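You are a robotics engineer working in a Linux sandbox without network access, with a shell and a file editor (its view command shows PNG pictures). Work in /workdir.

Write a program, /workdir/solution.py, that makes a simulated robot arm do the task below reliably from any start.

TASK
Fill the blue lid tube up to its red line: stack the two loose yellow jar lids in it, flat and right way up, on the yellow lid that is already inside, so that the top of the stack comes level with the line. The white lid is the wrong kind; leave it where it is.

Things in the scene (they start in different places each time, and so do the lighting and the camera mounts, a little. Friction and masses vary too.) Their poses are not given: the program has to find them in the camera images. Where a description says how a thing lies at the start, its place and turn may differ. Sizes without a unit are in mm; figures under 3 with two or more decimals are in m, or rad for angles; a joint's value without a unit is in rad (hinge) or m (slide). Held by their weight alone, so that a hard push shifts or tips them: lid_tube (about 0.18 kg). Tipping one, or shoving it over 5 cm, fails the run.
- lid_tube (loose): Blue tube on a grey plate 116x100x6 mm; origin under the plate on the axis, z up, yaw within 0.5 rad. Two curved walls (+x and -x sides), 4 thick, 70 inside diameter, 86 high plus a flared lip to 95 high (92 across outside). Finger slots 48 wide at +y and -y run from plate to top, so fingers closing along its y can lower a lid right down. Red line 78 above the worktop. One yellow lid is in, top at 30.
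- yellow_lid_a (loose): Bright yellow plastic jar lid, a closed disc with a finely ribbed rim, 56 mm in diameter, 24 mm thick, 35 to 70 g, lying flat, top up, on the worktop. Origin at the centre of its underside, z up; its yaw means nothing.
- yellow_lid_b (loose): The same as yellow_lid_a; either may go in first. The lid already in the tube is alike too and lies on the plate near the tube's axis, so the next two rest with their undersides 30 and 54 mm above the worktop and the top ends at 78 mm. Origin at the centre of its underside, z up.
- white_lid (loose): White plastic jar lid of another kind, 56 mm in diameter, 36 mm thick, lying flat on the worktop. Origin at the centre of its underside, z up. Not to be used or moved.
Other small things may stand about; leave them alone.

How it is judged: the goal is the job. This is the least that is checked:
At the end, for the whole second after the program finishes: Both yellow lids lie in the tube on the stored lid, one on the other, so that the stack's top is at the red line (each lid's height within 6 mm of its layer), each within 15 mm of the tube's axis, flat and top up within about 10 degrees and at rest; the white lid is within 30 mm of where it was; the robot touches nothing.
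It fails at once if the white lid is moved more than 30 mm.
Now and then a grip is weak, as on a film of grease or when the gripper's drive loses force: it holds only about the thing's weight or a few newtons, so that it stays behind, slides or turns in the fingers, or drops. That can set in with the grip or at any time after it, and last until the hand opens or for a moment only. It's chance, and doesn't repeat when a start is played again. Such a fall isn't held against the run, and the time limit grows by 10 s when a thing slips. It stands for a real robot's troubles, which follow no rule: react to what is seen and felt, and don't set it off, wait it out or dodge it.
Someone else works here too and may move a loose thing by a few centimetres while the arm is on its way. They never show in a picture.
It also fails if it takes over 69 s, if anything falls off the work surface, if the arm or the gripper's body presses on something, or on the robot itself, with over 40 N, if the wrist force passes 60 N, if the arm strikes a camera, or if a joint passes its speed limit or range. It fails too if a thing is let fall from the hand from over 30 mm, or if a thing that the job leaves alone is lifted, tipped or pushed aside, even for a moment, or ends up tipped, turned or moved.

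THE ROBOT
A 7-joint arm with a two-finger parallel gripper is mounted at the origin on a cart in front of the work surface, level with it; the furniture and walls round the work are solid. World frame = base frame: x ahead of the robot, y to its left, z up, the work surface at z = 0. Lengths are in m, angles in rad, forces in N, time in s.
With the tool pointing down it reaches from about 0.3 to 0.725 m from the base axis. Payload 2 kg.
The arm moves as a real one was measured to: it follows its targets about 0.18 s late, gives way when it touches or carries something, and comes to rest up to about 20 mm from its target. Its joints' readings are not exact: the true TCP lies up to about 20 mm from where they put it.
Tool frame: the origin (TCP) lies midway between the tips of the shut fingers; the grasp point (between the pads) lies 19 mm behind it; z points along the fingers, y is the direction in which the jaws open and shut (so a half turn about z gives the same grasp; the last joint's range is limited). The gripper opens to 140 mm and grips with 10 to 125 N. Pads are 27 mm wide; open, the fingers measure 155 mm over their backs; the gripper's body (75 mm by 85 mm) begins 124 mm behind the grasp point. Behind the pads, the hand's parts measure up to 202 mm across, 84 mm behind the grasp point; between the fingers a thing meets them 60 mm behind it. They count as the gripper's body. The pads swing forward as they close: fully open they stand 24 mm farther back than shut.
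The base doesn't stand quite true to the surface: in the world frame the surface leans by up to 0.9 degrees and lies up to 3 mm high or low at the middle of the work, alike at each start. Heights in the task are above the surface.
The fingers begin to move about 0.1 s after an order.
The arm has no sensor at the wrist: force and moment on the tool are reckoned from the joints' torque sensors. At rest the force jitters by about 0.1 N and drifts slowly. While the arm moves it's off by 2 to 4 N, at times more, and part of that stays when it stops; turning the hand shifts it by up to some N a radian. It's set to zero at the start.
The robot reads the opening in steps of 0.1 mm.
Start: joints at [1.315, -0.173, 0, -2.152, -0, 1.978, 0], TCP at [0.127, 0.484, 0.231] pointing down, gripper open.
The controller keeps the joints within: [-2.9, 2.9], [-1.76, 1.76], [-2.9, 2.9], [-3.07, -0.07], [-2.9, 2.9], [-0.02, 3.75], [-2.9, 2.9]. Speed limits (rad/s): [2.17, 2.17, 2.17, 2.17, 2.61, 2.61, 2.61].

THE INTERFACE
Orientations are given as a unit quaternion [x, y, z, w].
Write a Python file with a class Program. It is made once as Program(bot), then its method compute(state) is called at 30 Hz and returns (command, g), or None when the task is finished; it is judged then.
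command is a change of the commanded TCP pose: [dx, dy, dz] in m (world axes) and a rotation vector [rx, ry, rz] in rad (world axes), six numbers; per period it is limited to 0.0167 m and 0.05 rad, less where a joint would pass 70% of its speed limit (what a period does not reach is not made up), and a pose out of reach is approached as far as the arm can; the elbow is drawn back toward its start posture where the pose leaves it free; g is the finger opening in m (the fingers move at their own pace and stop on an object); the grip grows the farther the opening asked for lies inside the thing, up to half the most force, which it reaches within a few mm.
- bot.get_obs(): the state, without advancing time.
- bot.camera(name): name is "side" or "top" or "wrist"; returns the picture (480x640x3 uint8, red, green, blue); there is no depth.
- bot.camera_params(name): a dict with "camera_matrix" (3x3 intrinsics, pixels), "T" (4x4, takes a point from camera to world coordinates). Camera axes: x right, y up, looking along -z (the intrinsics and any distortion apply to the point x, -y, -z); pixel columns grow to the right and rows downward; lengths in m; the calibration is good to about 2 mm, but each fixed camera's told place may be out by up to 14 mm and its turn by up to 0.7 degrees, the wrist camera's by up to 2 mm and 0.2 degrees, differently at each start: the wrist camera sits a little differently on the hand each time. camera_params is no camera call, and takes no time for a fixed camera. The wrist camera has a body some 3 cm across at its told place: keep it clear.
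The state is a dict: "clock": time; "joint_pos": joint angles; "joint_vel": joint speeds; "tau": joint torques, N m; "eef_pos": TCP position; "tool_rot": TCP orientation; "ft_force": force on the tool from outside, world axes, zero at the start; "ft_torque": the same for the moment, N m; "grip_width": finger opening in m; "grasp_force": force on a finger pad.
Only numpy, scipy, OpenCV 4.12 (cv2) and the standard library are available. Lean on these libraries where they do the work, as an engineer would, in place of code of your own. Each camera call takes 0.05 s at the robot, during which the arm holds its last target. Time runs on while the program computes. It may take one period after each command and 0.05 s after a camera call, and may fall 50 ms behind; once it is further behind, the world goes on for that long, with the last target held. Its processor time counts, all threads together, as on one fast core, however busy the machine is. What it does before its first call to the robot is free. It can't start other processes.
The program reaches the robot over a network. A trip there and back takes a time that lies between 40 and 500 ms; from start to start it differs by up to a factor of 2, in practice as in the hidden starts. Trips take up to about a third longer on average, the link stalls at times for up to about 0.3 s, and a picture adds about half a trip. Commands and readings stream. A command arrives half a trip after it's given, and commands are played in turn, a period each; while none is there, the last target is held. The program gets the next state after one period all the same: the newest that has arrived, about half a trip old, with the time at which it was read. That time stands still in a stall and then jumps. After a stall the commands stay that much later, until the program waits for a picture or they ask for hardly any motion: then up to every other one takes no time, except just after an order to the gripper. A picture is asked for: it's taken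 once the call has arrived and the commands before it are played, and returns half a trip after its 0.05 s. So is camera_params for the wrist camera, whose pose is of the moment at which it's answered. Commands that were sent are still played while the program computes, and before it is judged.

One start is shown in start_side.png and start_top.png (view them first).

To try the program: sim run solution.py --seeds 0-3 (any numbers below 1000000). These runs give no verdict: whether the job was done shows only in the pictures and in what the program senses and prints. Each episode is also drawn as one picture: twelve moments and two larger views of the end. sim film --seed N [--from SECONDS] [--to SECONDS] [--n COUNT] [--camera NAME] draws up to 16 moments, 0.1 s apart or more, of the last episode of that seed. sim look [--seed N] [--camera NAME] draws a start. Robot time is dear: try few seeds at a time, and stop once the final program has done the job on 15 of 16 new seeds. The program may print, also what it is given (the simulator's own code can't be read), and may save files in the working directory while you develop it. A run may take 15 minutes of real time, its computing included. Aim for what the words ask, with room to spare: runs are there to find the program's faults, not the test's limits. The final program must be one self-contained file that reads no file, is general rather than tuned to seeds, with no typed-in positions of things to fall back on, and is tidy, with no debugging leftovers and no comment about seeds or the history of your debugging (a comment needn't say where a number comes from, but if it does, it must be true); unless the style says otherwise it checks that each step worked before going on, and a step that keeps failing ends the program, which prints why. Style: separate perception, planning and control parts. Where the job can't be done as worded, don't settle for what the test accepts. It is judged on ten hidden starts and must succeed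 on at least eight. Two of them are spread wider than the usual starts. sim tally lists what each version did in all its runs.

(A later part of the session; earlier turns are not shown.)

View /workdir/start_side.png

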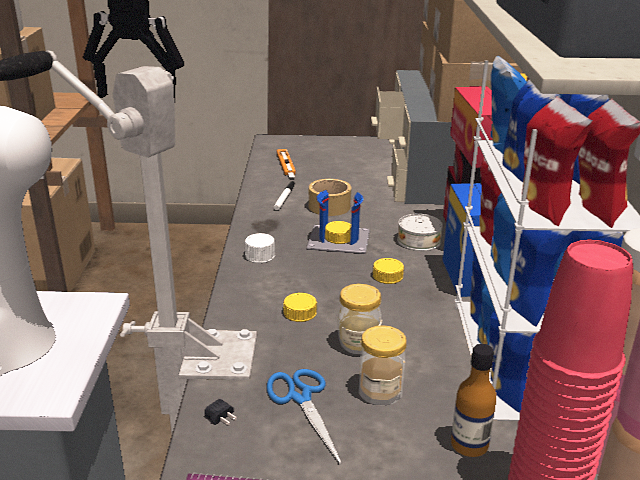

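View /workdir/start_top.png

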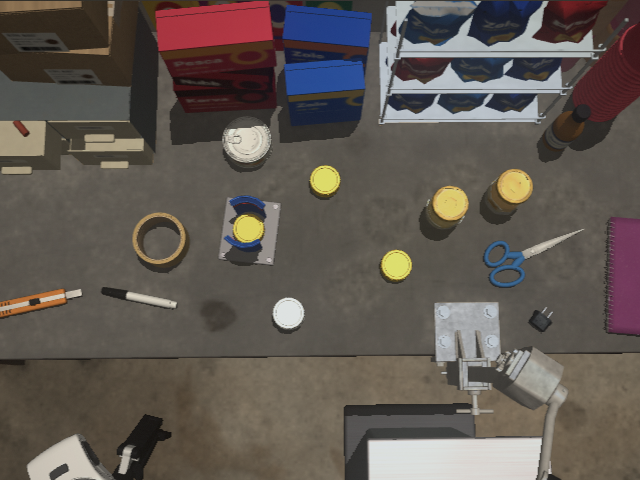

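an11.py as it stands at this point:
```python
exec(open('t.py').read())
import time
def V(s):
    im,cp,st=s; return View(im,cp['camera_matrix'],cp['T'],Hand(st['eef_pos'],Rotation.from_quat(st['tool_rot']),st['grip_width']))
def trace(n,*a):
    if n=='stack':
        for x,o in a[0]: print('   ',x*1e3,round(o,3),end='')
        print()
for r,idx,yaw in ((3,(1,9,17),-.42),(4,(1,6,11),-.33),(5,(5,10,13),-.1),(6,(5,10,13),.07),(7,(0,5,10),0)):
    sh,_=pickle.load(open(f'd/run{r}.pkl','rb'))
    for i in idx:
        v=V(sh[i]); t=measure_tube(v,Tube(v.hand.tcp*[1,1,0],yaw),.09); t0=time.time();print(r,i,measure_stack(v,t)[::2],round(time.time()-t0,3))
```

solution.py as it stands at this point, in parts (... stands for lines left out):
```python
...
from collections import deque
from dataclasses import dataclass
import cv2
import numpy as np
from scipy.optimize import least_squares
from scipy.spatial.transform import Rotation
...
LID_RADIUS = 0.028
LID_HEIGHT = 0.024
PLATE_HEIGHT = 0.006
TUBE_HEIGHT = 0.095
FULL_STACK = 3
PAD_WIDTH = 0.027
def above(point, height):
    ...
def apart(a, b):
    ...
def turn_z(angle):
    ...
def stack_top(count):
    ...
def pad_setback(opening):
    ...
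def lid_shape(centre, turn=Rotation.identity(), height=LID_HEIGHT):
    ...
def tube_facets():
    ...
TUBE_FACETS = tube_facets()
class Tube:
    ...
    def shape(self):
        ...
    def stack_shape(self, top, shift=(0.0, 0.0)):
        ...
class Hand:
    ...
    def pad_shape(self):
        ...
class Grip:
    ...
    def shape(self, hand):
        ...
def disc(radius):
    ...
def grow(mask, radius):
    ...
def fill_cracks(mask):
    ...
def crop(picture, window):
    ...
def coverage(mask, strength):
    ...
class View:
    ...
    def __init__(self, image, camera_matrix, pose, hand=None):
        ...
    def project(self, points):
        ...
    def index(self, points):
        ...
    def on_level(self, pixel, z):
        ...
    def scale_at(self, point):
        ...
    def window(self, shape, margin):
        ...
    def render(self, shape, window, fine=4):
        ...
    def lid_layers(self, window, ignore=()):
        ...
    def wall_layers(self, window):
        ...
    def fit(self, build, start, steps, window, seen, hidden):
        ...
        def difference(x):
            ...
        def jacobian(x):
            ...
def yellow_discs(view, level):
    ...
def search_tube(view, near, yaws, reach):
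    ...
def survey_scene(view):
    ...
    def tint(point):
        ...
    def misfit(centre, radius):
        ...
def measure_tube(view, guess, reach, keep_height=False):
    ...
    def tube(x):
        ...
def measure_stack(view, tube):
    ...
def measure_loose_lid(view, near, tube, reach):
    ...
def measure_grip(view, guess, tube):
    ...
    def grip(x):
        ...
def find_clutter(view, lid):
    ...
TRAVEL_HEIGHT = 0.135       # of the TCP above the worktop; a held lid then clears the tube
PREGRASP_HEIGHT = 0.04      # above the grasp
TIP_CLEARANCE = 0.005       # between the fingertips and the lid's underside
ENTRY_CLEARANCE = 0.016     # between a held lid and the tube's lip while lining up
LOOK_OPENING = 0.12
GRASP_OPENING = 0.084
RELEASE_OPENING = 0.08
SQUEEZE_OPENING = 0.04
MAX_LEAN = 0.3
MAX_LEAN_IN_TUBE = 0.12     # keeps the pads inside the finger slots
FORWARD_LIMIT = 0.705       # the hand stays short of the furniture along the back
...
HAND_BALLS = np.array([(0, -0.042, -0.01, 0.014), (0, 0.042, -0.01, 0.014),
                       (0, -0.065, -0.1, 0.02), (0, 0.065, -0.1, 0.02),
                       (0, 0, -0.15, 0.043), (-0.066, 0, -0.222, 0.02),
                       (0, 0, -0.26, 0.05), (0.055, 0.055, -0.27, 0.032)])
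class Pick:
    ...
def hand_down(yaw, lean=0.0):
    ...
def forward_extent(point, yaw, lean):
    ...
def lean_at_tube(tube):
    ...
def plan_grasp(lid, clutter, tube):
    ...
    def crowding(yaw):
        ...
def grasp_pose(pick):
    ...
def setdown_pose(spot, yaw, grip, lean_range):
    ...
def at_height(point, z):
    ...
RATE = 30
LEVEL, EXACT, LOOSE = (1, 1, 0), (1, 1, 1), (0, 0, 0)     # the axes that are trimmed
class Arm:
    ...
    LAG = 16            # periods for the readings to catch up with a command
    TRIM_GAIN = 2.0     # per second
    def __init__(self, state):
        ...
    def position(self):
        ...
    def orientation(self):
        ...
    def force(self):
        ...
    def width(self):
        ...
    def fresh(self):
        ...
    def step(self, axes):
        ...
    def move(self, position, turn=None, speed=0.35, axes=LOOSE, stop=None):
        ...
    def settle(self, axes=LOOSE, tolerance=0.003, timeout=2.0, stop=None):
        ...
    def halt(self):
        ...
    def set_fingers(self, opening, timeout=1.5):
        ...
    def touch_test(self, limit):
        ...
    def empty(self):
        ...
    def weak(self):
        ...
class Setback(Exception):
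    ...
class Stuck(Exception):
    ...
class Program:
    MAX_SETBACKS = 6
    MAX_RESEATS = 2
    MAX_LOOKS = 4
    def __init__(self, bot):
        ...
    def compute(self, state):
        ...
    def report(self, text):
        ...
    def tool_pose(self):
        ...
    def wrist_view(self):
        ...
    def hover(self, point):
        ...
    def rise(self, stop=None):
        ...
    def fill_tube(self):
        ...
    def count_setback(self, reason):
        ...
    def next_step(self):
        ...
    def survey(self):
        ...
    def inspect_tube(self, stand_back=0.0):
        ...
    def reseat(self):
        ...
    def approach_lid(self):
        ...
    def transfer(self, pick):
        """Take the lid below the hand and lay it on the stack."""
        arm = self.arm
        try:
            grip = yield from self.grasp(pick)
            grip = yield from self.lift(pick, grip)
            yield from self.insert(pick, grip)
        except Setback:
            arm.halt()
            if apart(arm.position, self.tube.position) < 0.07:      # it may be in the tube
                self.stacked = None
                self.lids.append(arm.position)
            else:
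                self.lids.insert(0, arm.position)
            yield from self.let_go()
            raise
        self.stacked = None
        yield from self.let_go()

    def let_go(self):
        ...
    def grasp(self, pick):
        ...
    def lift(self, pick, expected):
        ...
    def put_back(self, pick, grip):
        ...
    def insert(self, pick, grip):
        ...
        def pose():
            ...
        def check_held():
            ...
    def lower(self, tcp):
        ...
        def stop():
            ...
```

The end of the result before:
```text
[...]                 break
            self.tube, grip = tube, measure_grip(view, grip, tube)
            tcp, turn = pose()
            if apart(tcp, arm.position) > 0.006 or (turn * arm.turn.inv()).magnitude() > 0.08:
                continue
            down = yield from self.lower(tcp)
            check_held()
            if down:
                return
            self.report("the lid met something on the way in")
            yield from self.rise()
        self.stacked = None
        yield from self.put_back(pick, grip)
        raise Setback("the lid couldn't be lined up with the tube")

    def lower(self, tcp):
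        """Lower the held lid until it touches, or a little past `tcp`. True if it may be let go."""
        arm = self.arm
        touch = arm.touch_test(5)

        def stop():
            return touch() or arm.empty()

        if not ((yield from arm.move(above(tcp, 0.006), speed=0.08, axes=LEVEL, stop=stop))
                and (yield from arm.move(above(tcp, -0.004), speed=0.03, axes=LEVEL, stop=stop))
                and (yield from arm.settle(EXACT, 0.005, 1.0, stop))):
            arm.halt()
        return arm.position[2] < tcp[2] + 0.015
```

```bash
cd /workdir; sed -i 's/self.tube.position) < 0.07:      # it may/self.tube.position) < 0.1:       # it may/' work.py solution.py; sim run solution.py --seeds 1000-1007 > f1.txt; cut -c1-210 f1.txt | grep -v "printed:"
```

```text
seed 1000: ran (30.09 s, 0.42 s of it while the program computed)
  peaks (forces smoothed over 0.04 s; joint_speed as a share of its limit): {'wrist_N': 10.16, 'joint_speed': 0.44}; upsets: ['yellow_lid_a was moved 30 mm at 1.7 s']
      2.8 s  1 in the tube
     16.4 s  2 in the tube
     28.7 s  3 in the tube
     28.7 s  done: the stack is at the red line
seed 1001: ran (30.02 s, 0.38 s of it while the program computed)
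  peaks (forces smoothed over 0.04 s; joint_speed as a share of its limit): {'wrist_N': 10.73, 'joint_speed': 0.57}; upsets: ['yellow_lid_a was moved 31 mm at 1.9 s']
      2.6 s  1 in the tube
     15.5 s  2 in the tube
     28.6 s  3 in the tube
     28.6 s  done: the stack is at the red line
seed 1002: ran (30.91 s, 0.4 s of it while the program computed)
  peaks (forces smoothed over 0.04 s; joint_speed as a share of its limit): {'wrist_N': 8.8, 'joint_speed': 0.38}
      3.1 s  1 in the tube
     16.3 s  2 in the tube
     29.4 s  3 in the tube
     29.4 s  done: the stack is at the red line
seed 1003: ran (30.07 s, 0.36 s of it while the program computed)
  peaks (forces smoothed over 0.04 s; joint_speed as a share of its limit): {'wrist_N': 10.41, 'joint_speed': 0.47}; upsets: ['yellow_lid_a was moved 34 mm at 1.6 s']
      3.0 s  1 in the tube
     16.5 s  2 in the tube
     28.6 s  3 in the tube
     28.6 s  done: the stack is at the red line
seed 1004: ran (33.39 s, 0.43 s of it while the program computed)
  peaks (forces smoothed over 0.04 s; joint_speed as a share of its limit): {'wrist_N': 9.7, 'joint_speed': 0.42}; upsets: ['yellow_lid_a was moved 32 mm at 2.3 s']
      4.5 s  1 in the tube
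     19.3 s  2 in the tube
     32.0 s  3 in the tube
     32.0 s  done: the stack is at the red line
seed 1005: ran (31.77 s, 0.42 s of it while the program computed)
  peaks (forces smoothed over 0.04 s; joint_speed as a share of its limit): {'wrist_N': 10.75, 'joint_speed': 0.51}
      4.1 s  1 in the tube
     17.9 s  2 in the tube
     30.4 s  3 in the tube
     30.4 s  done: the stack is at the red line
seed 1006: ran (31.88 s, 0.4 s of it while the program computed)
  peaks (forces smoothed over 0.04 s; joint_speed as a share of its limit): {'wrist_N': 10.96, 'joint_speed': 0.53}; upsets: ['yellow_lid_a was moved 27 mm at 1.6 s']
      3.2 s  1 in the tube
     17.7 s  2 in the tube
     30.4 s  3 in the tube
     30.4 s  done: the stack is at the red line
seed 1007: ran (32.32 s, 0.38 s of it while the program computed)
  peaks (forces smoothed over 0.04 s; joint_speed as a share of its limit): {'wrist_N': 10.4, 'joint_speed': 0.24}; upsets: ['yellow_lid_a was moved 19 mm at 2.0 s']
      2.9 s  1 in the tube
     17.7 s  2 in the tube
     30.9 s  3 in the tube
     30.9 s  done: the stack is at the red line
seed 1000 drawn, picture: /workdir/pics/film_29_1000.png
seed 1001 drawn, picture: /workdir/pics/film_29_1001.png
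seed 1002 drawn, picture: /workdir/pics/film_29_1002.png
seed 1003 drawn, picture: /workdir/pics/film_29_1003.png
seed 1004 drawn, picture: /workdir/pics/film_29_1004.png
seed 1005 drawn, picture: /workdir/pics/film_29_1005.png
seed 1006 drawn, picture: /workdir/pics/film_29_1006.png
seed 1007 drawn, picture: /workdir/pics/film_29_1007.png
8 run
```

```bash
cd /workdir; sim run solution.py --seeds 1008-1015 > f2.txt; cut -c1-210 f2.txt | grep -vE "printed:|drawn"; python3 - <<'E'
import cv2,glob,numpy as np
o=[]
for s in range(1000,1016):
    im=cv2.imread(sorted(glob.glob(f'pics/film_*_{s}.png'))[-1])
    a=cv2.resize(im[30:170,80:220],(240,240),interpolation=cv2.INTER_CUBIC); b=cv2.resize(im[480:620,980:1120],(240,240),interpolation=cv2.INTER_CUBIC)
    o.append(cv2.putText(np.hstack([a,b]),str(s),(5,20),0,.6,(0,255,0),2))
cv2.imwrite('m.png',np.vstack([np.hstack(o[i:i+4]) for i in range(0,16,4)]))
E
```

View /workdir/m.png

```text
seed 1008: ran (30.58 s, 0.47 s of it while the program computed)
  peaks (forces smoothed over 0.04 s; joint_speed as a share of its limit): {'wrist_N': 9.8, 'joint_speed': 0.49}; upsets: ['yellow_lid_a was moved 19 mm at 1.3 s']
      3.4 s  1 in the tube
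     16.6 s  2 in the tube
     29.2 s  3 in the tube
     29.2 s  done: the stack is at the red line
seed 1009: ran (31.81 s, 0.26 s of it while the program computed)
  peaks (forces smoothed over 0.04 s; joint_speed as a share of its limit): {'wrist_N': 9.64, 'joint_speed': 0.61}; upsets: ['yellow_lid_a was moved 32 mm at 1.9 s']
      2.9 s  1 in the tube
     17.8 s  2 in the tube
     30.4 s  3 in the tube
     30.4 s  done: the stack is at the red line
seed 1010: ran (31.66 s, 0.47 s of it while the program computed)
  peaks (forces smoothed over 0.04 s; joint_speed as a share of its limit): {'wrist_N': 8.48, 'joint_speed': 0.47}
      2.6 s  1 in the tube
     15.3 s  2 in the tube
     30.3 s  3 in the tube
     30.3 s  done: the stack is at the red line
seed 1011: ran (34.26 s, 0.55 s of it while the program computed)
  peaks (forces smoothed over 0.04 s; joint_speed as a share of its limit): {'wrist_N': 12.41, 'joint_speed': 0.41}; upsets: ['yellow_lid_a was moved 32 mm at 15.2 s']
      3.1 s  1 in the tube
     17.6 s  2 in the tube
     32.8 s  3 in the tube
     32.8 s  done: the stack is at the red line
seed 1012: ran (31.66 s, 0.38 s of it while the program computed)
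  peaks (forces smoothed over 0.04 s; joint_speed as a share of its limit): {'wrist_N': 11.85, 'joint_speed': 0.47}
      3.1 s  1 in the tube
     16.9 s  2 in the tube
     30.3 s  3 in the tube
     30.3 s  done: the stack is at the red line
seed 1013: ran (32.82 s, 0.51 s of it while the program computed)
  peaks (forces smoothed over 0.04 s; joint_speed as a share of its limit): {'wrist_N': 8.94, 'joint_speed': 0.45}; upsets: ['yellow_lid_a was moved 30 mm at 3.6 s']
      2.8 s  1 in the tube
     16.4 s  2 in the tube
     31.4 s  3 in the tube
     31.4 s  done: the stack is at the red line
seed 1014: ran (29.43 s, 0.4 s of it while the program computed)
  peaks (forces smoothed over 0.04 s; joint_speed as a share of its limit): {'wrist_N': 9.11, 'joint_speed': 0.39}
      2.6 s  1 in the tube
     15.2 s  2 in the tube
     28.0 s  3 in the tube
     28.0 s  done: the stack is at the red line
seed 1015: ran (34.31 s, 0.54 s of it while the program computed)
  peaks (forces smoothed over 0.04 s; joint_speed as a share of its limit): {'wrist_N': 11.95, 'joint_speed': 0.5}; upsets: ['yellow_lid_a was moved 29 mm at 19.2 s']
      5.0 s  1 in the tube
     18.4 s  2 in the tube
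     32.9 s  3 in the tube
     32.9 s  done: the stack is at the red line
8 run
```

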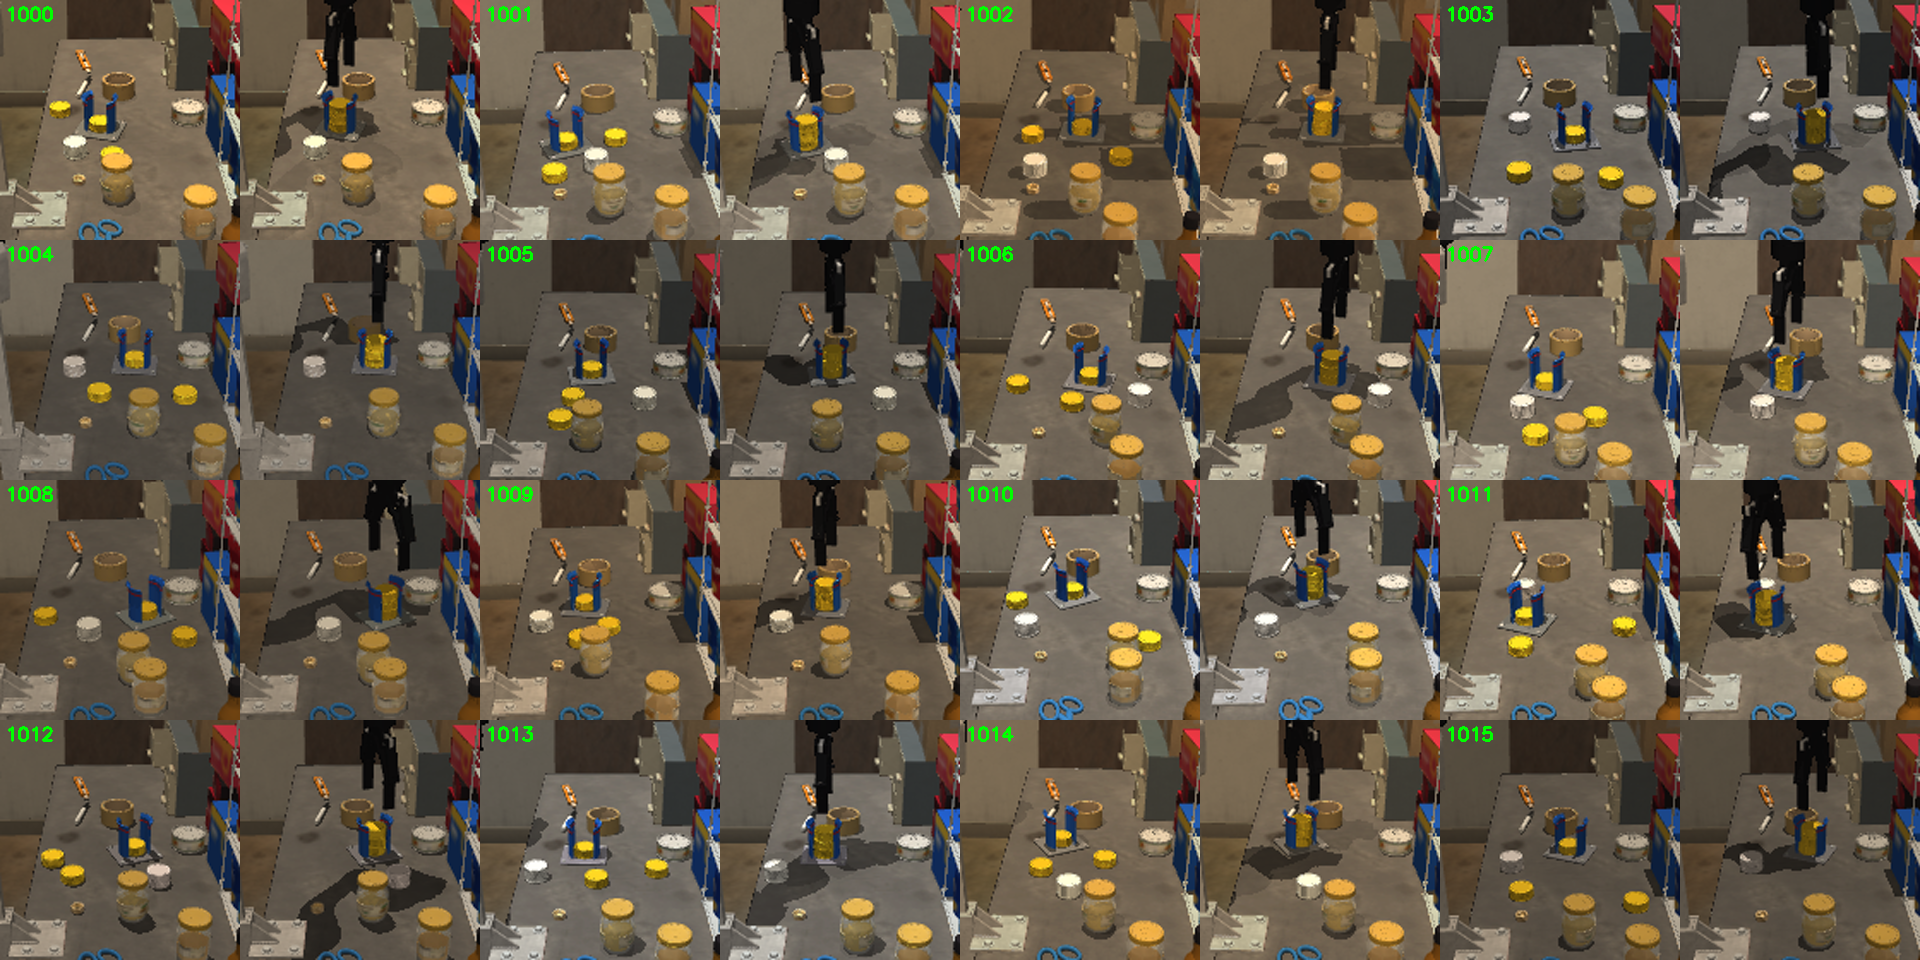

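```bash
cd /workdir; sim tally | cut -c1-200; grep -niE "trace|seed|debug|pickle|open\(" solution.py; wc -l solution.py; rm -f t.py ta.py tb.py tc.py an*.py p1.py p2.py probe.py; ls
```

```text
version 1, probe.py: 1 runs, on seeds 0; peak wrist force 0 N, highest fall 0 mm, largest shift of a thing to be left alone 0 mm
version 2, probe.py: 2 runs, on seeds 0-1; peak wrist force 2 N, highest fall 0 mm, largest shift of a thing to be left alone 0 mm
version 3, t.py: 2 runs, on seeds 2-3; peak wrist force 44 N, highest fall 0 mm, largest shift of a thing to be left alone 0 mm
version 4, t.py: 4 runs, on seeds 3,105,125,128; peak wrist force 10 N, highest fall 0 mm, largest shift of a thing to be left alone 2 mm
version 5, t.py: 8 runs, on seeds 200-207; peak wrist force 10 N, highest fall 0 mm, largest shift of a thing to be left alone 0 mm
version 6, ta.py: 1 runs, on seeds 111; peak wrist force 9 N, highest fall 0 mm, largest shift of a thing to be left alone 0 mm
version 7, tb.py: 1 runs, on seeds 134; peak wrist force 10 N, highest fall 2 mm, largest shift of a thing to be left alone 0 mm
version 8, tc.py: 1 runs, on seeds 127; peak wrist force 8 N, highest fall 11 mm, largest shift of a thing to be left alone 0 mm
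version 9, ta.py: 1 runs, on seeds 102; peak wrist force 11 N, highest fall 0 mm, largest shift of a thing to be left alone 0 mm
version 10, solution.py as it stands: 16 runs, on seeds 1000-1015; peak wrist force 12 N, highest fall 1 mm, largest shift of a thing to be left alone 0 mm
864 solution.py
d
dev.py
f1.txt
f2.txt
inj.py
m.png
m2.png
o1.txt
o2.txt
p.png
pics
plot.py
show.py
solution.py
start_side.png
start_top.png
tops
work.py
```

```bash
cd /workdir; python3 - <<'E'
import pickle,cv2,numpy as np
o=[]
for r,idx in ((7,(1,2,6,7)),(4,(2,3,7,8)),(5,(1,2,6,7)),(6,(1,2,6,7))):
    sh,_=pickle.load(open(f'd/run{r}.pkl','rb'))
    o.append(np.hstack([cv2.putText(cv2.resize(sh[i][0][...,::-1],(480,360)),f'{r}/{i}',(5,20),0,.7,(0,255,0),2) for i in idx]))
cv2.imwrite('m.png',np.vstack(o))
E
```

View /workdir/m.png

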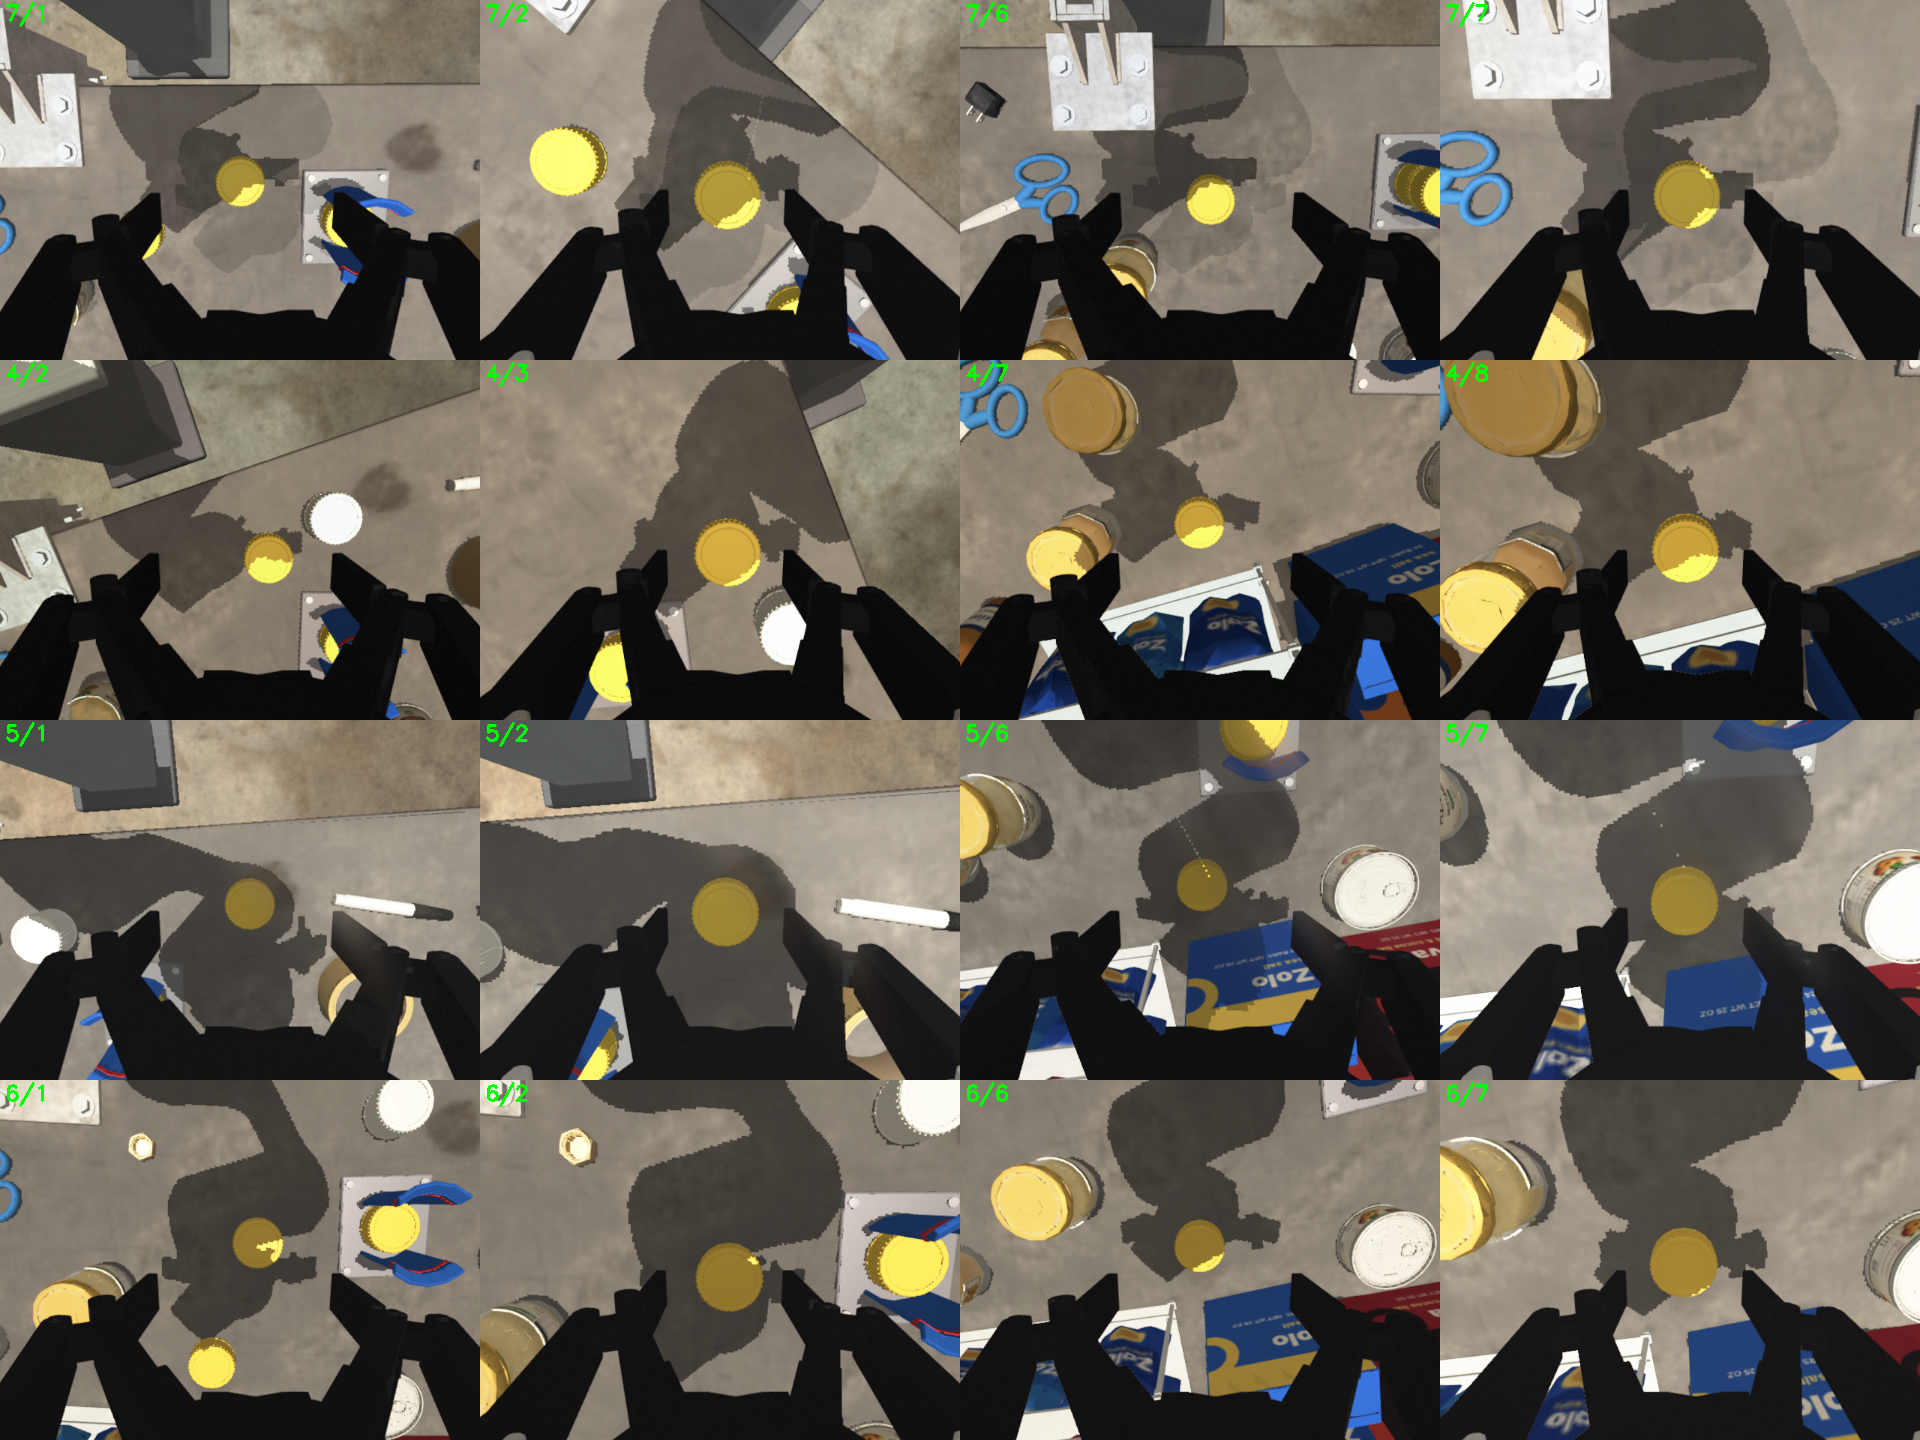

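```bash
cd /workdir; for s in 3 105 125 128; do for c in top side; do f=$(sim film --seed $s --n 4 --camera $c | awk '{print $2}'); cp $f d/fl_${s}_$c.png; done; done
python3 - <<'E'
import cv2,numpy as np
rows=[]
for c in ('top','side'):
    o=[]
    for s in (3,105,125,128):
        im=cv2.imread(f'd/fl_{s}_{c}.png'); h,w=im.shape[0]//2,im.shape[1]//2
        a,b=im[:h,:w],im[h:,w:]
        d=np.clip(cv2.absdiff(a,b).astype(int)*4+a//4,0,255).astype(np.uint8)
        d=d[60:380,110:570] if c=='top' else d[110:430,110:570]
        o.append(cv2.putText(d.copy(),f'{s} {c}',(5,20),0,.6,(0,255,0),2))
    rows.append(np.hstack(o))
cv2.imwrite('m.png',np.vstack(rows))
E
```

View /workdir/m.png

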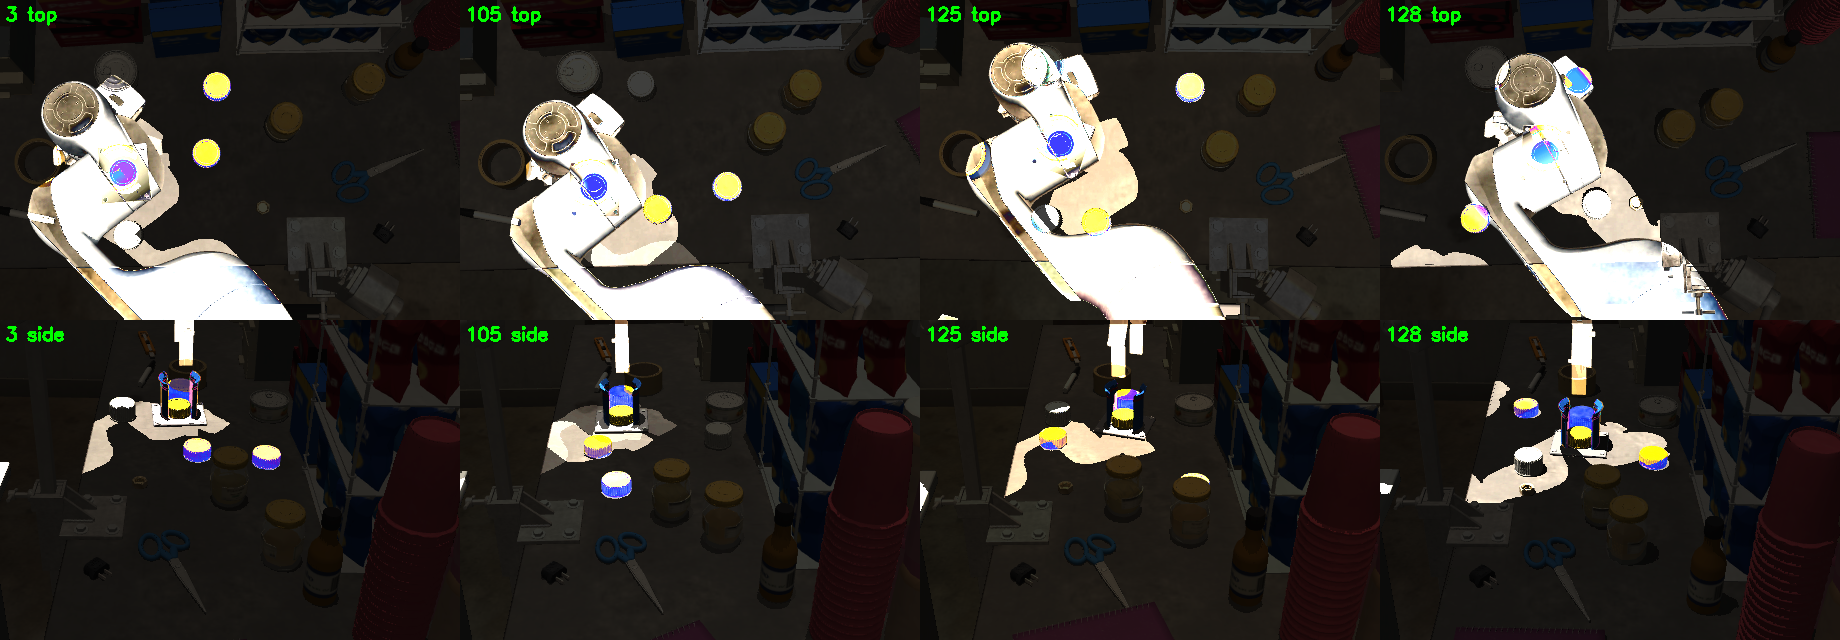

